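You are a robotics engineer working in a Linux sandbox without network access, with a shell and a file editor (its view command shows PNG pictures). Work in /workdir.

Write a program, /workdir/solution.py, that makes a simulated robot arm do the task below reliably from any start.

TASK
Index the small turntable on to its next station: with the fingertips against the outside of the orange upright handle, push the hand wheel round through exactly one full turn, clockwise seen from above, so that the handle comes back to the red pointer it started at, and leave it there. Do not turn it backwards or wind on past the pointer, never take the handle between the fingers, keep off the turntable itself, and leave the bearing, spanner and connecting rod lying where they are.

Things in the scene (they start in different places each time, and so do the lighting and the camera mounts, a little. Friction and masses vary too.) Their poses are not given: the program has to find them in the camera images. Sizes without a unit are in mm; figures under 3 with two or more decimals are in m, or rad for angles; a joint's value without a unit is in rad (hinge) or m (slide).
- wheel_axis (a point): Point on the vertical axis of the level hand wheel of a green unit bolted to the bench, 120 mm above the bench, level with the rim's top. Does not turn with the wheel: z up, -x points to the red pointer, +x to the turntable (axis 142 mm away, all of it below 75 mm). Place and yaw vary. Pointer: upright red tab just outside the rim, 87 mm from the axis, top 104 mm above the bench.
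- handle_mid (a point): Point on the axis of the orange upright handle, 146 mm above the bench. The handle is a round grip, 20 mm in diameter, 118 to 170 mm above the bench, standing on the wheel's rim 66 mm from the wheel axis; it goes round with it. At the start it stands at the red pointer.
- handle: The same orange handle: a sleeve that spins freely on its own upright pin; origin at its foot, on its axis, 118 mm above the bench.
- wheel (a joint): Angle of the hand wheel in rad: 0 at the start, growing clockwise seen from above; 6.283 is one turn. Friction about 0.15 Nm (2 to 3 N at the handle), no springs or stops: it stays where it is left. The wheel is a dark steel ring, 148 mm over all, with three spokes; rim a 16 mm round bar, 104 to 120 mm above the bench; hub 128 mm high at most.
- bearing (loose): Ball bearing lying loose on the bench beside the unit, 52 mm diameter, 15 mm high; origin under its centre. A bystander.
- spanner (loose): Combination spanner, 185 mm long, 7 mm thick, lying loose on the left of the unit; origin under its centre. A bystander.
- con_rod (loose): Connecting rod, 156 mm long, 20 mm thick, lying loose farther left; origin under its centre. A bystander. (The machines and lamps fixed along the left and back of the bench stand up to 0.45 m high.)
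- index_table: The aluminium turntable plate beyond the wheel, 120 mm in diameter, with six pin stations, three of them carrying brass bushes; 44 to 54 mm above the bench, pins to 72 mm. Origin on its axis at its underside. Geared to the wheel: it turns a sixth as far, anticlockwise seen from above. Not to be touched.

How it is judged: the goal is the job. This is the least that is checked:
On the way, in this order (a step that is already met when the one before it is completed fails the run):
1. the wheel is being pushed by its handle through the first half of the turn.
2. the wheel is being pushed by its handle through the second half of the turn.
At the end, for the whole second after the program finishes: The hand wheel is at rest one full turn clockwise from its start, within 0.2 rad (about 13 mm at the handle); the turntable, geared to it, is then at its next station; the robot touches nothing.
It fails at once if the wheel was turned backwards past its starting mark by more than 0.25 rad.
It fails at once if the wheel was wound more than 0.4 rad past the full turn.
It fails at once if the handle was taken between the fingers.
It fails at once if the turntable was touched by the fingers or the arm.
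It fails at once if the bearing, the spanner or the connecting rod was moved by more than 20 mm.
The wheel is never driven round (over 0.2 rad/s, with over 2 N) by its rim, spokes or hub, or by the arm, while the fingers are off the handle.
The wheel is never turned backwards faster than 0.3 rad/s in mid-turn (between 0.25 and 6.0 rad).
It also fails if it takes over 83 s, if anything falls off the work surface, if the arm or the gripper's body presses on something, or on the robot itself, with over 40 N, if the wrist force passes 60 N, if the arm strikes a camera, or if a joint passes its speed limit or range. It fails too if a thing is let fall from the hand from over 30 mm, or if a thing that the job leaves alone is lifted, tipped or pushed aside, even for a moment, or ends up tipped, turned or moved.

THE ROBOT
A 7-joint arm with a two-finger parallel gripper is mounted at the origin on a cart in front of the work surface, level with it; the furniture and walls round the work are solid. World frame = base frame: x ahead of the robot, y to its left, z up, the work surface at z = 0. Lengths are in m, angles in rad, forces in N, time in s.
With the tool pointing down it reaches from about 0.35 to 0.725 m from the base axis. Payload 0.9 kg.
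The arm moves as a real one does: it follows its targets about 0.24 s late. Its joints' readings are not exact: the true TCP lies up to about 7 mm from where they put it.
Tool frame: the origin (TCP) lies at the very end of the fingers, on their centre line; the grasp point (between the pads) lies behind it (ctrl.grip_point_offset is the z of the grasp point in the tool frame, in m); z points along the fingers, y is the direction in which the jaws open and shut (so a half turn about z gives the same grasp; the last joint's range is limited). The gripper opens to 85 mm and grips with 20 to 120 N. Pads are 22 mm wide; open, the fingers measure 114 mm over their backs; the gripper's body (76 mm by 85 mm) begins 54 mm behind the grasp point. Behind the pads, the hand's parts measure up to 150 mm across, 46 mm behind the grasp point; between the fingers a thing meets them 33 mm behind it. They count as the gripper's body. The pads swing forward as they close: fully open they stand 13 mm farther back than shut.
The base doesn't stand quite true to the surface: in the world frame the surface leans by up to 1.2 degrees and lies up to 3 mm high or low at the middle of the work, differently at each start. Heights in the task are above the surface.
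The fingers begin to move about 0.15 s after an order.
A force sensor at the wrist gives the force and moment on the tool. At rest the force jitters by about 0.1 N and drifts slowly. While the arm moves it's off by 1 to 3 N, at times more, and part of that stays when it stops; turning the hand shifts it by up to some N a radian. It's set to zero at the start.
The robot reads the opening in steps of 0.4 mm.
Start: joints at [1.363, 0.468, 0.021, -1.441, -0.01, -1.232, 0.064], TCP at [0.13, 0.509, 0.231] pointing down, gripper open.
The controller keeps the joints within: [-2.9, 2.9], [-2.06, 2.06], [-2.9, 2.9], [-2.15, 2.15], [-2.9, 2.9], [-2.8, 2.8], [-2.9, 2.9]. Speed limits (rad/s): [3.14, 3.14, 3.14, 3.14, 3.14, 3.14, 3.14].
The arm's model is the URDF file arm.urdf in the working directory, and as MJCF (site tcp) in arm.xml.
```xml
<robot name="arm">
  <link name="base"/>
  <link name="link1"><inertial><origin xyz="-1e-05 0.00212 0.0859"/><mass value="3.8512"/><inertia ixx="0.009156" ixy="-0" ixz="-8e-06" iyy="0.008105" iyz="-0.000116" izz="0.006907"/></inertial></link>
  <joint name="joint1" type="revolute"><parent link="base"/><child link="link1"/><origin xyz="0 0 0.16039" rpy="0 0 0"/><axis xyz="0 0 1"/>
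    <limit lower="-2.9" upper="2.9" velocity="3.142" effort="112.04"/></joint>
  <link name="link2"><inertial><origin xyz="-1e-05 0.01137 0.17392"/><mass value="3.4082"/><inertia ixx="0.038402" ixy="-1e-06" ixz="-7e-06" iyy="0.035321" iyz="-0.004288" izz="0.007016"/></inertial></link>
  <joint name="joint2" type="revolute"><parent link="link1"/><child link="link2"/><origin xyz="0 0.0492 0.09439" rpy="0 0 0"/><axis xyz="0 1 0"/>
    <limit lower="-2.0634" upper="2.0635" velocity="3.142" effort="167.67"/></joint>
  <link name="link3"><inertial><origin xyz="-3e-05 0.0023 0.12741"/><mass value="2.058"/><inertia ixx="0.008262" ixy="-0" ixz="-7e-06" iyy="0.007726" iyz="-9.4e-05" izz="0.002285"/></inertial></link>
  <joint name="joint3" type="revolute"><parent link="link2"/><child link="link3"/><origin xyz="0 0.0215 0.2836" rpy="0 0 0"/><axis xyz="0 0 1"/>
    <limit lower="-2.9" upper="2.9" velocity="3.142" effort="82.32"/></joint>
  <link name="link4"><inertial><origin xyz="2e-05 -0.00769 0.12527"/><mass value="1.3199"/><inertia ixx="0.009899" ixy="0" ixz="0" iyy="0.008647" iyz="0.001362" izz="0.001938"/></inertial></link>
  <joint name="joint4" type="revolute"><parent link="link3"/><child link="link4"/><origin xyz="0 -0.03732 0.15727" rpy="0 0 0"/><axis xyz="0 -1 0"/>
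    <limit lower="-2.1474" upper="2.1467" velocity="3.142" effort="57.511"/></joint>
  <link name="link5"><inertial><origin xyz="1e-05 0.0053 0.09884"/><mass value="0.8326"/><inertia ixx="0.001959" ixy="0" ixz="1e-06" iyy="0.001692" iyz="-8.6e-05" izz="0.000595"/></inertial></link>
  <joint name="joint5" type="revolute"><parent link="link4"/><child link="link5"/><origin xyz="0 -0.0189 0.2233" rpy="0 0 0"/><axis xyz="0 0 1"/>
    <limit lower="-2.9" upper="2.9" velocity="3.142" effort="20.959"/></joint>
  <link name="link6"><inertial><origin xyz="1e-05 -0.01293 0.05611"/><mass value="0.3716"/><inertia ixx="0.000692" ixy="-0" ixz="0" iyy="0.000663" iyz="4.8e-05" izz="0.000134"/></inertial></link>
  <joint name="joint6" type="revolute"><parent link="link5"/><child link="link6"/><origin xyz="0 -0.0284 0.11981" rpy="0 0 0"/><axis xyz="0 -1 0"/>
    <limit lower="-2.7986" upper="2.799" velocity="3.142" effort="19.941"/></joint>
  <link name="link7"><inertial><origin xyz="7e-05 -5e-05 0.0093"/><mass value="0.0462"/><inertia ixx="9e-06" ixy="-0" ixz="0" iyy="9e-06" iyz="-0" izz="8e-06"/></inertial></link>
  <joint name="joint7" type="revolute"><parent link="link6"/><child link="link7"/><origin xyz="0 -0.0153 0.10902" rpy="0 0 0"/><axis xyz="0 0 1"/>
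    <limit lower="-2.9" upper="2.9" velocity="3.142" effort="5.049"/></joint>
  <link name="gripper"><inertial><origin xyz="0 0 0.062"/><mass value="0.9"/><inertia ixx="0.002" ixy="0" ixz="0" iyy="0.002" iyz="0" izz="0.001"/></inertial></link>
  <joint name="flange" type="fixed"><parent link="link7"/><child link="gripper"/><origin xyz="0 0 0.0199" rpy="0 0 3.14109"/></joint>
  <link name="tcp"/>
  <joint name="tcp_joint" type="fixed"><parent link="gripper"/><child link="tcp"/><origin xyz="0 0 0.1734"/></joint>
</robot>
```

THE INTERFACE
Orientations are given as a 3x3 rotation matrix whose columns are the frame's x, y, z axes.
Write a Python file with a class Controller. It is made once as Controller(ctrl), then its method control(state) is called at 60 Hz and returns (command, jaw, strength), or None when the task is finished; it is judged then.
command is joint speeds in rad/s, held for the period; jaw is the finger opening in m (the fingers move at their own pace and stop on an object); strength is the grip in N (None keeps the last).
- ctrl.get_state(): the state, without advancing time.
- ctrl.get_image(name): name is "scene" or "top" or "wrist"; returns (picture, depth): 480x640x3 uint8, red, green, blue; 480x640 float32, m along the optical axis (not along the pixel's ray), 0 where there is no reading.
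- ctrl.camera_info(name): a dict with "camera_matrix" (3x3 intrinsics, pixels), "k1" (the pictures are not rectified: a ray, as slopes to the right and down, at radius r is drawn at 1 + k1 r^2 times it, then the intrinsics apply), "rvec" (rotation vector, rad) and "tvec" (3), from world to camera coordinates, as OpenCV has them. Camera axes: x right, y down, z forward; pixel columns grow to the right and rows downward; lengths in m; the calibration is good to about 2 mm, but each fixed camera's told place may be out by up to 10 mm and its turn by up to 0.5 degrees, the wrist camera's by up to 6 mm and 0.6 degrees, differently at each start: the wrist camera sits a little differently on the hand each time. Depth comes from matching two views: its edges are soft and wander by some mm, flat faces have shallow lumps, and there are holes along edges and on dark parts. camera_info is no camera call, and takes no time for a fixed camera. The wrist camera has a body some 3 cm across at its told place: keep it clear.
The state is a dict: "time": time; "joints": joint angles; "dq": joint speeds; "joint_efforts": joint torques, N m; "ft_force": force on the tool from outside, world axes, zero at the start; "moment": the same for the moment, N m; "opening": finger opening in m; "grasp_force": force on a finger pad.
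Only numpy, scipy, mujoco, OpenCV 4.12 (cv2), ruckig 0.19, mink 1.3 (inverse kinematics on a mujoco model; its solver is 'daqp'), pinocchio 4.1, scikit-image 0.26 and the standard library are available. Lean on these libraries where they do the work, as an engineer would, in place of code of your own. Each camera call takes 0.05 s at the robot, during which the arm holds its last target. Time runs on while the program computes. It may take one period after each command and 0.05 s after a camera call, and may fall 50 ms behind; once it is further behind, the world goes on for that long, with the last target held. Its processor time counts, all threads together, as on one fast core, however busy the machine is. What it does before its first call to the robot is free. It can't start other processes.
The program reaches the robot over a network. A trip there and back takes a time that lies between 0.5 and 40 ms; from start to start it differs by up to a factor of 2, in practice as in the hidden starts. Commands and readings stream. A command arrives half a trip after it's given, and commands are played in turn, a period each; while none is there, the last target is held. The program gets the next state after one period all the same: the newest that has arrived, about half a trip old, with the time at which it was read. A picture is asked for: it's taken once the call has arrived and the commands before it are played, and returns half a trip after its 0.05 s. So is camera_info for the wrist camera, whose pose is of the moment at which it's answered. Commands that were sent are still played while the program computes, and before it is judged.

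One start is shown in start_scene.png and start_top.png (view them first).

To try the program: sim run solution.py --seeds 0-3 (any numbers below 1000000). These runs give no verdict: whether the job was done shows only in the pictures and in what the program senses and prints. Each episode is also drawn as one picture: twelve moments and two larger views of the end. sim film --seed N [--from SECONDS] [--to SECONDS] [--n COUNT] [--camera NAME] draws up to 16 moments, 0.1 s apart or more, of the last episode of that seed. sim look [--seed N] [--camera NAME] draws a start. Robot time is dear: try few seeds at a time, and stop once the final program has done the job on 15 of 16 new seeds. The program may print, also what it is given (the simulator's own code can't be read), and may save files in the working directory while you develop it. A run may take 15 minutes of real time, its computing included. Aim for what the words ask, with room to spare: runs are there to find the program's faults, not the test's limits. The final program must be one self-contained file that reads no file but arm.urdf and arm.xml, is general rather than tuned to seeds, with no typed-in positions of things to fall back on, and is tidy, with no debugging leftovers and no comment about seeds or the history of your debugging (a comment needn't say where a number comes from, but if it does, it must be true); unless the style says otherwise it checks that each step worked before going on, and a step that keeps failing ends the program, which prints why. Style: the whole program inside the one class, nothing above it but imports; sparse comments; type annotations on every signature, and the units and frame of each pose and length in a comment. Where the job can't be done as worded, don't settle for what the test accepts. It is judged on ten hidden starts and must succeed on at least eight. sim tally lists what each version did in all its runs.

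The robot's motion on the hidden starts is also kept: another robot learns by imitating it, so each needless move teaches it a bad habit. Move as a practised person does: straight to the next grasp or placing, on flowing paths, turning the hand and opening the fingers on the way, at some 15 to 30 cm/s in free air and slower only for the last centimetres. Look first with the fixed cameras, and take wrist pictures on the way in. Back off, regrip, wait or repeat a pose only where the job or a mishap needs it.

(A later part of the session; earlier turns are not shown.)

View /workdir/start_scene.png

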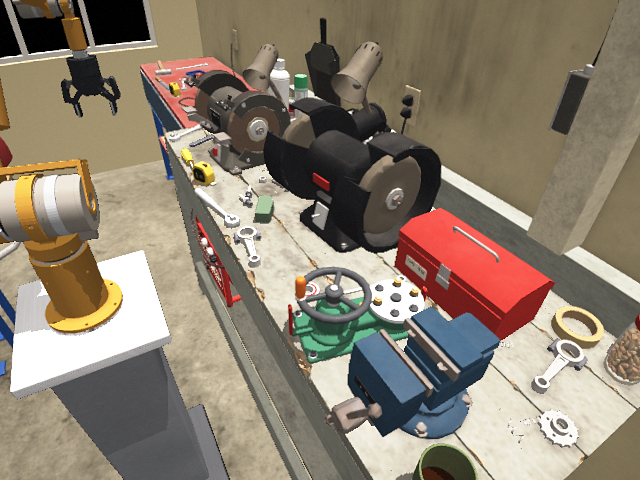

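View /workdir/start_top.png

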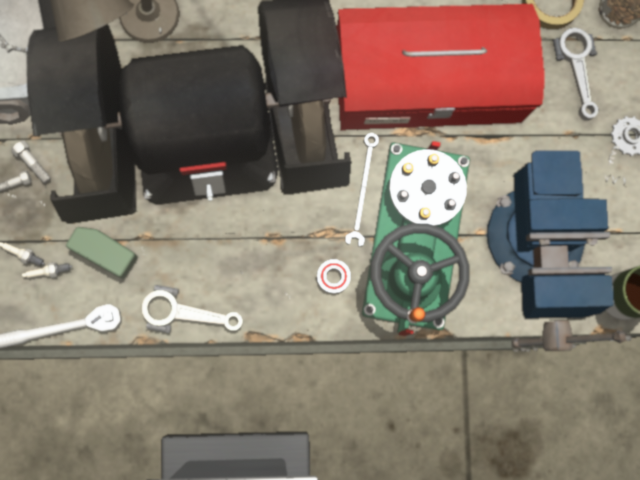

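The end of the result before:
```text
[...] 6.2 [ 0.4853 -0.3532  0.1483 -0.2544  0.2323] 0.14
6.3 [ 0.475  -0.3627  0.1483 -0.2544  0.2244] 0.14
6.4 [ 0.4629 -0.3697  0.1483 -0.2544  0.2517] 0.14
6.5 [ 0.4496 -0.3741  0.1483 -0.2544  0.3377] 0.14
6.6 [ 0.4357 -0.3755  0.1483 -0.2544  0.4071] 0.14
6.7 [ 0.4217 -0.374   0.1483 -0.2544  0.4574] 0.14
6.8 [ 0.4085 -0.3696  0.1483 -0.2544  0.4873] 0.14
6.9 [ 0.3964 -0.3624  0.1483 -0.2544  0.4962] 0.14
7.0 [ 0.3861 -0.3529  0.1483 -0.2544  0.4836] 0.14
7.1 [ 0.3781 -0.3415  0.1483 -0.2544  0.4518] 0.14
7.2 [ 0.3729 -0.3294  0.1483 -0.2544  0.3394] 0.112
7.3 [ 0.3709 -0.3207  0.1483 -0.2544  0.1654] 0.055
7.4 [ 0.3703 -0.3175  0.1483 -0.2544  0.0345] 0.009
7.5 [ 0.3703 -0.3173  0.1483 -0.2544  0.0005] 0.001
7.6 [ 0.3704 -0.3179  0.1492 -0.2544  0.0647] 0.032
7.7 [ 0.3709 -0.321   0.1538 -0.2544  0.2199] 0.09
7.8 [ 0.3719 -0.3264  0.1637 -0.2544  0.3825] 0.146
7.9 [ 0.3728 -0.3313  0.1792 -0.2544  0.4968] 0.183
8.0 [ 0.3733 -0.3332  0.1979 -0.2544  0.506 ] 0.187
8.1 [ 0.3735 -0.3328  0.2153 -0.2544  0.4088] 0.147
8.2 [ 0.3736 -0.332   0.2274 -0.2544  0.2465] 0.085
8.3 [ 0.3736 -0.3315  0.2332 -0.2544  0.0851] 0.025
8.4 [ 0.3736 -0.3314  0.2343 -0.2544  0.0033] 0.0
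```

```bash
cd /workdir; cat > dev/wrap.txt <<'E'

import pickle,time
Base=Controller
class Controller(Base):
    def __init__(s,ctrl):
        s.log=[];s.pics=[];s.note=[]
        super().__init__(ctrl)
    def _picture(s,name):
        im=s.ctrl.get_image(name); c=s.ctrl
        class P:
            def get_image(_,n): return im
        s.ctrl=P(); r=super()._picture(name); s.ctrl=c
        s.pics.append((name,im,c.get_state())); return r
    def _fingertip_offset(s,c):
        r=super()._fingertip_offset(c); print('tip offset',r.round(4)); return r
    def _fit_handle(s,o):
        h=super()._fit_handle(o); st=s.state
        T=s._tool_frame(st['joints']-s.PICTURE_AGE*st['dq'])
        print('t %.2f'%st['time'],'axis',s.axis.round(4),'bearing %.3f r %.4f'%(s._bearing(h),np.linalg.norm(h-s.axis[:2])),'in tool',(np.linalg.inv(T)@[*h,s.axis[2]+.05,1])[:3].round(4),'yaw %.2f'%s.yaw)
        return h
    def _lift_off(s):
        if PEEK: s._read_turn(False)
        yield from super()._lift_off()
    def _index_table(s):
        try: yield from super()._index_table()
        except s.Failure as e: print('FAIL',e)
        n=len(s.log)
        m=s._plan([s.pose+[0,.1,.02,0],np.array([.38,0.02,.26,0])])
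        yield from s._advance(m[-1],.4,0.); yield from s._settle()
        s._picture('top')
        cs=[]
        for p in (s.pics[0],s.pics[-1]):
            im=p[1][0].astype(float); hsv=cv2.cvtColor(p[1][0],cv2.COLOR_RGB2HSV)
            ci=s.lenses['top']; h=s._orbit(0,.035)[:3]
            uv=cv2.projectPoints(h[None],ci['rvec'],ci['tvec'],ci['camera_matrix'],np.array([ci['k1'],0,0,0]))[0].ravel()
            v,u=np.nonzero(cv2.inRange(hsv,(8,150,120),(26,255,255)));k=np.hypot(u-uv[0],v-uv[1])<35
            cs.append([u[k].mean(),v[k].mean()])
        d=np.subtract(cs[1],cs[0]);print('top: handle moved px',d.round(2),'=> %.3f rad past'%(-d[0]*1.39/66))
        pickle.dump((s.log[:n],s.pics,s.axis,s.home,s.mount),open('/workdir/dev/run_%d.pkl'%int(time.time()*1000),'wb'))
    def control(s,st):
        s.log.append((st,s.pose.copy(),s._tool_frame(st['joints'])[:3,3]))
        return super().control(st)
E
(cat solution.py dev/wrap.txt; echo PEEK=True) > dev/t.py; sim run dev/t.py --seeds 7; sim run dev/t.py --seeds 13; sim run dev/t.py --seeds 1
```

```text
seed 7: ran (12.61 s)
  peaks (forces smoothed over 0.04 s; joint_speed as a share of its limit): {'wrist_N': 6.07, 'joint_speed': 0.33}
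  printed:
    tip offset [-0.0006 -0.0006]
    t 3.31 axis [ 0.4548 -0.2655  0.1186] bearing 3.019 r 0.0659 in tool [-0.0068  0.0419  0.0662] yaw 0.19
    t 6.04 axis [ 0.4548 -0.2655  0.1186] bearing 0.017 r 0.0656 in tool [-0.002   0.0236 -0.0256] yaw 0.19
    t 8.14 axis [ 0.4548 -0.2655  0.1186] bearing 3.070 r 0.0680 in tool [ 0.0007 -0.0231 -0.0252] yaw 0.19
    t 9.38 axis [ 0.4541 -0.2619  0.1199] bearing 3.091 r 0.0668 in tool [-0.0019 -0.0377  0.0572] yaw 0.19
    Done: the wheel has turned 6.211 rad
    top: handle moved px [5.16 0.48] => -0.109 rad past
seed 7 drawn, picture: /workdir/pics/film_7_7.png
1 run
seed 13: ran (12.56 s)
  peaks (forces smoothed over 0.04 s; joint_speed as a share of its limit): {'wrist_N': 5.7, 'joint_speed': 0.42}
  printed:
    tip offset [-0.0004  0.0045]
    t 3.33 axis [ 0.4727 -0.2666  0.1208] bearing 3.034 r 0.0660 in tool [-0.0191  0.0392  0.0668] yaw 0.41
    t 6.08 axis [ 0.4727 -0.2666  0.1208] bearing -0.001 r 0.0648 in tool [-0.0083  0.0229 -0.0257] yaw 0.41
    t 8.09 axis [ 0.4727 -0.2666  0.1208] bearing 3.065 r 0.0681 in tool [ 0.0062 -0.0236 -0.0255] yaw 0.41
    t 9.32 axis [ 0.4719 -0.2632  0.122 ] bearing 3.097 r 0.0662 in tool [ 0.0066 -0.0374  0.0573] yaw 0.41
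    Done: the wheel has turned 6.221 rad
    top: handle moved px [4.45 0.34] => -0.094 rad past
seed 13 drawn, picture: /workdir/pics/film_8_13.png
1 run
seed 1: ran (12.71 s)
  peaks (forces smoothed over 0.04 s; joint_speed as a share of its limit): {'wrist_N': 5.42, 'joint_speed': 0.34}
  printed:
    tip offset [-0.0026 -0.0026]
    t 3.33 axis [ 0.4512 -0.257   0.1201] bearing -2.875 r 0.0645 in tool [0.0131 0.0522 0.0623] yaw 0.22
    t 6.12 axis [ 0.4512 -0.257   0.1201] bearing 0.368 r 0.0682 in tool [ 0.0082  0.0228 -0.026 ] yaw 0.22
    t 8.22 axis [ 0.4512 -0.257   0.1201] bearing -2.835 r 0.0665 in tool [-0.005  -0.0226 -0.0255] yaw 0.22
    t 9.46 axis [ 0.4509 -0.2555  0.1211] bearing -2.844 r 0.0657 in tool [-0.0128 -0.0356  0.0575] yaw 0.22
    Done: the wheel has turned 6.252 rad
    top: handle moved px [ 3.41 -1.08] => -0.072 rad past
seed 1 drawn, picture: /workdir/pics/film_9_1.png
1 run
```

View /workdir/pics/film_8_13.png

```bash
cd /workdir; cat > dev/v6.py <<'E'
import pickle,glob,cv2,numpy as np,sys
rows=[]
for f in sorted(glob.glob('dev/run_*.pkl'))[-3:]:
    log,pics,axis,home,M=pickle.load(open(f,'rb'))
    rows.append(np.hstack([cv2.resize(p[1][0][...,::-1],(480,360)) for p in pics if p[0]=='wrist']))
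    print(f)
    pp=None
    for st,pose,p in log[195::8]:
        r=p[:2]-axis[:2];R=np.linalg.norm(r);e=r/R;t=np.array([e[1],-e[0]]);F=st['ft_force']
        v=0 if pp is None else np.linalg.norm(p-pp[1])/(st['time']-pp[0]);pp=(st['time'],p)
        print('%.2f turn %.2f R %.1f h %.1f v %.3f Ft %.1f Fr %.1f Fz %.1f grasp %.1f'%(st['time'],(home-np.arctan2(r[1],r[0])+1)%(2*np.pi)-1,R*1e3,(p[2]-axis[2])*1e3,v,F[:2]@t,F[:2]@e,F[2],st['grasp_force']))
w=max(r.shape[1] for r in rows)
cv2.imwrite('pics/a.png',np.vstack([np.pad(r,((0,0),(0,w-r.shape[1]),(0,0))) for r in rows]))
E
python dev/v6.py
```

View /workdir/pics/a.png

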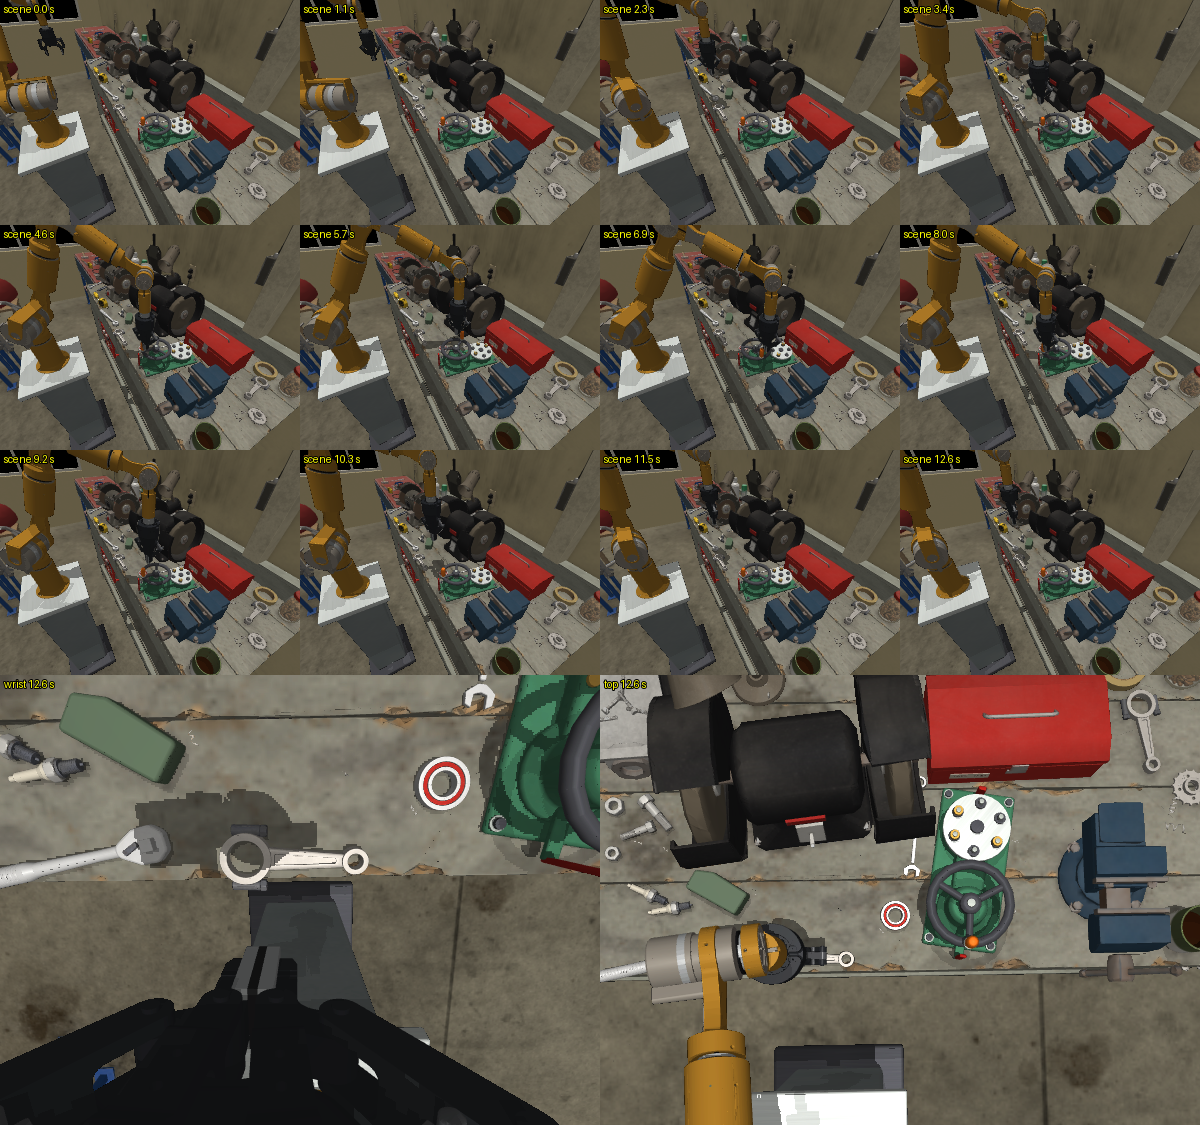

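```text
dev/run_1799223085052.pkl
3.36 turn 0.33 R 74.4 h 112.1 v 0.000 Ft -1.4 Fr -0.8 Fz 0.9 grasp 0.0
3.49 turn 0.09 R 68.0 h 108.2 v 0.137 Ft -0.5 Fr 0.6 Fz 0.3 grasp 0.0
3.62 turn -0.16 R 64.2 h 102.1 v 0.139 Ft 0.1 Fr 1.2 Fz -0.8 grasp 0.0
3.76 turn -0.42 R 63.6 h 92.5 v 0.143 Ft -1.0 Fr 1.4 Fz 0.9 grasp 0.0
3.89 turn -0.61 R 65.1 h 79.2 v 0.134 Ft -1.1 Fr 1.6 Fz 1.8 grasp 0.0
4.03 turn -0.73 R 65.3 h 64.0 v 0.128 Ft -1.4 Fr -0.2 Fz -0.5 grasp 0.0
4.16 turn -0.72 R 65.8 h 45.7 v 0.137 Ft -2.0 Fr 2.9 Fz 0.5 grasp 0.0
4.29 turn -0.64 R 66.9 h 32.5 v 0.108 Ft -0.5 Fr 1.1 Fz 0.1 grasp 0.0
4.42 turn -0.49 R 66.2 h 24.6 v 0.093 Ft -2.1 Fr -0.4 Fz 0.2 grasp 0.0
4.56 turn -0.34 R 64.7 h 23.1 v 0.079 Ft -0.9 Fr 0.3 Fz 0.6 grasp 0.0
4.69 turn -0.14 R 62.6 h 23.5 v 0.097 Ft -6.0 Fr -0.5 Fz -1.6 grasp 2.1
4.83 turn 0.14 R 61.0 h 23.7 v 0.126 Ft -4.6 Fr 0.7 Fz 0.1 grasp 1.8
4.96 turn 0.43 R 60.5 h 23.7 v 0.131 Ft -3.7 Fr 0.8 Fz 4.1 grasp 1.5
5.09 turn 0.71 R 60.6 h 24.0 v 0.130 Ft -3.5 Fr -0.5 Fz -1.3 grasp 1.7
5.22 turn 1.02 R 59.4 h 24.0 v 0.137 Ft -3.7 Fr -0.8 Fz 3.3 grasp 1.8
5.36 turn 1.33 R 59.4 h 24.0 v 0.139 Ft -3.3 Fr -2.6 Fz 2.7 grasp 1.7
5.49 turn 1.62 R 60.0 h 23.9 v 0.132 Ft -4.0 Fr -2.0 Fz 2.9 grasp 2.2
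5.62 turn 1.92 R 61.2 h 23.7 v 0.134 Ft -2.8 Fr -1.6 Fz 2.1 grasp 1.7
5.76 turn 2.19 R 64.2 h 23.5 v 0.129 Ft -3.3 Fr -1.7 Fz 2.7 grasp 1.5
5.89 turn 2.46 R 66.6 h 23.4 v 0.135 Ft -3.0 Fr 0.7 Fz 0.9 grasp 1.7
6.08 turn 2.82 R 67.2 h 23.0 v 0.130 Ft -2.0 Fr -0.7 Fz -0.1 grasp 1.8
6.21 turn 3.06 R 67.3 h 22.9 v 0.120 Ft -2.9 Fr 0.4 Fz -1.2 grasp 1.6
6.34 turn 3.32 R 67.1 h 22.7 v 0.132 Ft -2.6 Fr 1.1 Fz -2.7 grasp 1.5
6.47 turn 3.60 R 66.8 h 22.8 v 0.138 Ft -3.4 Fr -0.4 Fz -2.7 grasp 1.7
6.61 turn 3.88 R 68.6 h 22.3 v 0.144 Ft -2.8 Fr 3.6 Fz 1.2 grasp 1.6
6.74 turn 4.16 R 68.2 h 22.2 v 0.142 Ft -0.6 Fr 2.0 Fz -2.1 grasp 1.6
6.88 turn 4.43 R 67.8 h 22.4 v 0.138 Ft -3.2 Fr 1.7 Fz -3.8 grasp 1.7
7.01 turn 4.69 R 68.1 h 22.7 v 0.134 Ft -3.1 Fr 1.3 Fz -3.2 grasp 1.6
7.14 turn 4.95 R 68.3 h 23.2 v 0.132 Ft -3.6 Fr 0.9 Fz -2.7 grasp 2.0
7.28 turn 5.22 R 67.6 h 23.3 v 0.135 Ft -4.2 Fr -0.3 Fz -1.4 grasp 1.6
7.41 turn -0.81 R 69.2 h 23.5 v 0.130 Ft -2.8 Fr 2.9 Fz -2.2 grasp 1.3
7.54 turn -0.63 R 69.3 h 23.7 v 0.096 Ft -2.4 Fr 2.0 Fz -1.1 grasp 1.3
7.67 turn -0.53 R 68.3 h 23.8 v 0.052 Ft -2.7 Fr -0.1 Fz -1.0 grasp 1.2
7.81 turn -0.48 R 67.6 h 23.7 v 0.022 Ft -3.0 Fr 0.4 Fz 1.1 grasp 1.2
7.94 turn -0.46 R 67.3 h 23.7 v 0.011 Ft -3.0 Fr 0.8 Fz 2.2 grasp 1.2
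8.07 turn -0.45 R 67.1 h 23.6 v 0.005 Ft -2.9 Fr 1.0 Fz 2.9 grasp 1.2
8.26 turn -0.44 R 66.5 h 23.4 v 0.006 Ft -3.4 Fr 0.9 Fz 2.8 grasp 1.2
8.39 turn -0.44 R 66.2 h 23.4 v 0.002 Ft -3.1 Fr 0.9 Fz 1.8 grasp 1.2
8.53 turn -0.43 R 66.3 h 26.0 v 0.020 Ft 0.1 Fr 0.5 Fz -0.6 grasp 0.0
8.66 turn -0.53 R 65.6 h 38.1 v 0.102 Ft -0.7 Fr -0.5 Fz -0.3 grasp 0.0
8.79 turn -0.61 R 66.2 h 56.8 v 0.146 Ft -1.5 Fr 2.0 Fz 0.2 grasp 0.0
8.93 turn -0.64 R 66.3 h 77.8 v 0.159 Ft -1.2 Fr 1.3 Fz -0.3 grasp 0.0
9.06 turn -0.65 R 66.0 h 94.5 v 0.125 Ft -0.3 Fr 0.2 Fz 0.1 grasp 0.0
9.19 turn -0.65 R 66.2 h 103.5 v 0.067 Ft -0.7 Fr -0.2 Fz -0.2 grasp 0.0
9.32 turn -0.65 R 66.6 h 106.8 v 0.026 Ft -0.9 Fr 0.3 Fz -0.1 grasp 0.0
dev/run_1799223118632.pkl
3.36 turn 0.41 R 72.6 h 113.5 v 0.000 Ft 0.5 Fr 0.2 Fz -0.8 grasp 0.0
3.49 turn 0.17 R 64.7 h 109.5 v 0.140 Ft 2.2 Fr 1.5 Fz 0.4 grasp 0.0
3.62 turn -0.10 R 61.1 h 103.9 v 0.134 Ft 1.4 Fr -0.8 Fz -0.6 grasp 0.0
3.76 turn -0.37 R 61.3 h 94.9 v 0.143 Ft 2.3 Fr -0.1 Fz 0.5 grasp 0.0
3.89 turn -0.58 R 63.9 h 82.5 v 0.136 Ft 0.6 Fr -0.7 Fz 0.5 grasp 0.0
4.03 turn -0.71 R 64.8 h 67.8 v 0.128 Ft -0.7 Fr 0.6 Fz 0.2 grasp 0.0
4.16 turn -0.73 R 65.4 h 49.5 v 0.138 Ft -0.3 Fr -2.0 Fz -0.5 grasp 0.0
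4.29 turn -0.65 R 66.7 h 34.7 v 0.117 Ft -0.3 Fr -0.1 Fz -0.6 grasp 0.0
4.42 turn -0.52 R 66.3 h 25.6 v 0.096 Ft -0.6 Fr -0.7 Fz 0.9 grasp 0.0
4.56 turn -0.36 R 64.9 h 23.3 v 0.078 Ft -0.2 Fr -0.2 Fz 0.7 grasp 0.0
4.69 turn -0.17 R 62.9 h 23.6 v 0.092 Ft -3.9 Fr -0.6 Fz -1.9 grasp 2.0
4.83 turn 0.09 R 61.9 h 23.7 v 0.126 Ft -3.0 Fr 0.8 Fz 0.3 grasp 1.6
4.96 turn 0.38 R 61.0 h 23.6 v 0.132 Ft -2.2 Fr 1.6 Fz 0.7 grasp 1.5
5.09 turn 0.67 R 60.9 h 24.0 v 0.130 Ft -3.0 Fr -1.2 Fz -3.4 grasp 1.6
5.22 turn 0.97 R 60.2 h 23.9 v 0.136 Ft -1.8 Fr 0.7 Fz -2.6 grasp 1.7
5.36 turn 1.28 R 59.7 h 23.7 v 0.138 Ft -3.2 Fr -1.4 Fz -0.3 grasp 2.0
5.49 turn 1.57 R 60.2 h 23.5 v 0.131 Ft -4.2 Fr 0.7 Fz -1.1 grasp 2.1
5.62 turn 1.86 R 61.3 h 23.3 v 0.132 Ft -7.2 Fr -2.7 Fz 0.0 grasp 3.5
5.76 turn 2.15 R 64.5 h 23.4 v 0.138 Ft -1.8 Fr 2.0 Fz -3.6 grasp 1.3
5.89 turn 2.41 R 66.7 h 23.3 v 0.131 Ft -4.1 Fr 0.3 Fz -0.1 grasp 1.7
6.03 turn 2.68 R 67.2 h 23.2 v 0.133 Ft -4.3 Fr 0.9 Fz -0.6 grasp 1.7
6.21 turn 3.02 R 68.1 h 23.3 v 0.127 Ft -4.0 Fr 2.8 Fz -1.6 grasp 1.5
6.34 turn 3.27 R 67.3 h 23.4 v 0.127 Ft -4.3 Fr 0.9 Fz -1.7 grasp 1.6
6.47 turn 3.55 R 67.0 h 23.4 v 0.139 Ft -4.1 Fr 1.6 Fz -3.3 grasp 1.5
6.61 turn 3.83 R 68.6 h 23.2 v 0.143 Ft -4.3 Fr 0.8 Fz 1.9 grasp 1.5
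6.74 turn 4.11 R 68.5 h 23.1 v 0.140 Ft -3.2 Fr 0.8 Fz 1.9 grasp 1.7
6.88 turn 4.38 R 68.0 h 23.3 v 0.139 Ft -3.9 Fr -1.4 Fz 1.2 grasp 1.6
7.01 turn 4.65 R 68.6 h 23.6 v 0.136 Ft -5.0 Fr 1.9 Fz 0.9 grasp 1.5
7.14 turn 4.91 R 68.1 h 23.7 v 0.134 Ft -3.3 Fr -1.6 Fz 1.7 grasp 1.7
7.28 turn 5.17 R 67.6 h 23.9 v 0.134 Ft -2.3 Fr -0.4 Fz 2.1 grasp 1.6
7.41 turn -0.86 R 69.1 h 24.1 v 0.131 Ft -2.6 Fr 1.0 Fz 2.6 grasp 1.5
7.54 turn -0.66 R 69.0 h 24.1 v 0.104 Ft -2.1 Fr -0.6 Fz 3.2 grasp 1.4
7.67 turn -0.54 R 68.3 h 24.0 v 0.061 Ft -1.6 Fr -1.0 Fz 2.8 grasp 1.3
7.81 turn -0.48 R 67.7 h 23.7 v 0.028 Ft -1.5 Fr -1.3 Fz 2.8 grasp 1.3
7.94 turn -0.46 R 67.3 h 23.5 v 0.013 Ft -2.2 Fr -0.9 Fz 2.7 grasp 1.3
8.12 turn -0.44 R 67.1 h 23.4 v 0.005 Ft -1.9 Fr -0.3 Fz 2.8 grasp 1.2
8.26 turn -0.44 R 66.5 h 23.4 v 0.006 Ft -1.7 Fr -0.7 Fz 2.4 grasp 1.2
8.39 turn -0.43 R 66.3 h 23.7 v 0.004 Ft -1.7 Fr -0.9 Fz -1.6 grasp 1.3
8.53 turn -0.45 R 65.7 h 29.5 v 0.045 Ft 1.1 Fr -0.8 Fz -0.7 grasp 0.0
8.66 turn -0.56 R 65.6 h 44.7 v 0.125 Ft 0.4 Fr -2.7 Fz 0.8 grasp 0.0
8.79 turn -0.62 R 66.2 h 64.9 v 0.155 Ft 1.5 Fr -0.2 Fz 0.5 grasp 0.0
8.93 turn -0.64 R 66.1 h 85.1 v 0.152 Ft 1.7 Fr 0.6 Fz -0.3 grasp 0.0
9.06 turn -0.64 R 65.8 h 99.0 v 0.104 Ft 0.3 Fr -1.5 Fz 1.1 grasp 0.0
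9.19 turn -0.64 R 66.2 h 105.3 v 0.048 Ft 0.7 Fr -0.9 Fz 0.1 grasp 0.0
dev/run_1799223149068.pkl
3.35 turn 0.51 R 87.0 h 109.4 v 0.000 Ft -2.5 Fr 2.6 Fz -0.7 grasp 0.0
3.48 turn 0.30 R 78.0 h 105.3 v 0.151 Ft -0.2 Fr 1.3 Fz -0.5 grasp 0.0
3.62 turn 0.07 R 70.5 h 101.3 v 0.141 Ft -0.2 Fr 1.3 Fz -1.2 grasp 0.0
3.75 turn -0.19 R 65.8 h 96.2 v 0.144 Ft -0.0 Fr -0.2 Fz 0.1 grasp 0.0
3.88 turn -0.43 R 65.1 h 88.1 v 0.131 Ft 1.1 Fr 2.0 Fz -0.2 grasp 0.0
4.02 turn -0.60 R 65.7 h 74.6 v 0.131 Ft 1.4 Fr 1.3 Fz -0.6 grasp 0.0
4.15 turn -0.70 R 66.1 h 58.6 v 0.130 Ft 0.1 Fr 1.2 Fz 0.9 grasp 0.0
4.28 turn -0.66 R 66.2 h 41.1 v 0.132 Ft 0.6 Fr 0.6 Fz -0.7 grasp 0.0
4.42 turn -0.55 R 67.0 h 29.4 v 0.106 Ft 0.4 Fr 1.3 Fz 0.2 grasp 0.0
4.55 turn -0.41 R 67.0 h 24.1 v 0.080 Ft -0.1 Fr 0.5 Fz 0.5 grasp 0.0
4.68 turn -0.26 R 65.6 h 23.9 v 0.075 Ft -4.8 Fr 3.2 Fz -2.9 grasp 2.0
4.82 turn -0.02 R 64.1 h 24.0 v 0.117 Ft -3.1 Fr 2.2 Fz -1.5 grasp 1.7
4.95 turn 0.26 R 62.6 h 24.1 v 0.130 Ft -4.9 Fr 2.1 Fz -1.3 grasp 1.9
5.08 turn 0.55 R 62.4 h 23.9 v 0.135 Ft -3.4 Fr 2.9 Fz 0.7 grasp 1.6
5.22 turn 0.83 R 62.4 h 23.8 v 0.134 Ft -3.1 Fr 2.6 Fz 1.2 grasp 1.4
5.35 turn 1.11 R 62.9 h 23.9 v 0.131 Ft -5.8 Fr 0.4 Fz -2.3 grasp 1.6
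5.48 turn 1.40 R 62.4 h 23.7 v 0.137 Ft -4.8 Fr 1.5 Fz -2.2 grasp 1.6
5.62 turn 1.70 R 62.1 h 23.4 v 0.137 Ft -5.5 Fr 1.0 Fz -2.7 grasp 1.9
5.75 turn 1.98 R 62.4 h 23.2 v 0.131 Ft -6.0 Fr 0.4 Fz -2.9 grasp 2.1
5.88 turn 2.27 R 63.2 h 23.0 v 0.135 Ft -4.9 Fr -1.1 Fz -3.3 grasp 1.6
6.02 turn 2.54 R 65.6 h 23.0 v 0.132 Ft -5.3 Fr -0.8 Fz -2.6 grasp 1.6
6.21 turn 2.91 R 67.7 h 23.1 v 0.129 Ft -4.1 Fr -1.0 Fz -1.2 grasp 1.5
6.34 turn 3.12 R 67.5 h 23.1 v 0.106 Ft -4.6 Fr -2.4 Fz -2.8 grasp 1.8
6.47 turn 3.38 R 66.3 h 23.2 v 0.133 Ft -3.1 Fr -1.2 Fz -3.2 grasp 1.7
6.61 turn 3.67 R 66.1 h 23.5 v 0.144 Ft -2.4 Fr -0.8 Fz -3.7 grasp 1.4
6.74 turn 3.97 R 65.7 h 23.7 v 0.143 Ft -0.8 Fr -1.1 Fz 0.5 grasp 1.5
6.88 turn 4.26 R 67.2 h 23.4 v 0.145 Ft -2.2 Fr 1.4 Fz 2.9 grasp 1.5
7.01 turn 4.54 R 66.9 h 23.5 v 0.141 Ft -0.8 Fr 0.1 Fz 2.2 grasp 1.6
7.14 turn 4.81 R 66.4 h 23.8 v 0.138 Ft -2.3 Fr -2.0 Fz 2.5 grasp 1.9
7.28 turn 5.08 R 66.6 h 24.0 v 0.134 Ft -2.0 Fr 2.4 Fz 1.9 grasp 1.6
7.41 turn -0.94 R 66.6 h 24.1 v 0.132 Ft -2.2 Fr 1.4 Fz 2.3 grasp 2.0
7.54 turn -0.69 R 66.6 h 24.3 v 0.123 Ft -0.7 Fr 2.1 Fz 3.0 grasp 1.5
7.67 turn -0.52 R 67.8 h 24.2 v 0.084 Ft -1.8 Fr 2.8 Fz 2.2 grasp 1.2
7.81 turn -0.45 R 68.9 h 23.8 v 0.037 Ft -0.6 Fr 2.2 Fz 2.8 grasp 1.2
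7.94 turn -0.42 R 69.2 h 23.6 v 0.014 Ft -1.4 Fr 2.5 Fz 2.7 grasp 1.2
8.07 turn -0.41 R 68.6 h 23.6 v 0.008 Ft -0.8 Fr 2.9 Fz 2.6 grasp 1.2
8.26 turn -0.40 R 67.9 h 23.6 v 0.005 Ft -1.1 Fr 2.7 Fz 2.2 grasp 1.2
8.39 turn -0.40 R 67.5 h 23.6 v 0.003 Ft -1.3 Fr 2.6 Fz 1.9 grasp 1.2
8.53 turn -0.40 R 67.4 h 23.8 v 0.003 Ft -1.0 Fr 2.4 Fz -2.5 grasp 1.1
8.66 turn -0.43 R 66.0 h 30.0 v 0.051 Ft 2.0 Fr 1.8 Fz -1.1 grasp 0.0
8.79 turn -0.54 R 65.2 h 44.8 v 0.122 Ft 0.1 Fr 0.9 Fz -0.9 grasp 0.0
8.93 turn -0.60 R 65.6 h 65.0 v 0.155 Ft 2.3 Fr 1.8 Fz -1.0 grasp 0.0
9.06 turn -0.62 R 65.4 h 85.2 v 0.152 Ft -0.4 Fr 0.9 Fz -0.5 grasp 0.0
9.19 turn -0.62 R 65.5 h 99.1 v 0.104 Ft 0.7 Fr 1.0 Fz 1.0 grasp 0.0
9.32 turn -0.61 R 66.1 h 105.5 v 0.048 Ft 1.4 Fr 1.3 Fz 0.3 grasp 0.0
```

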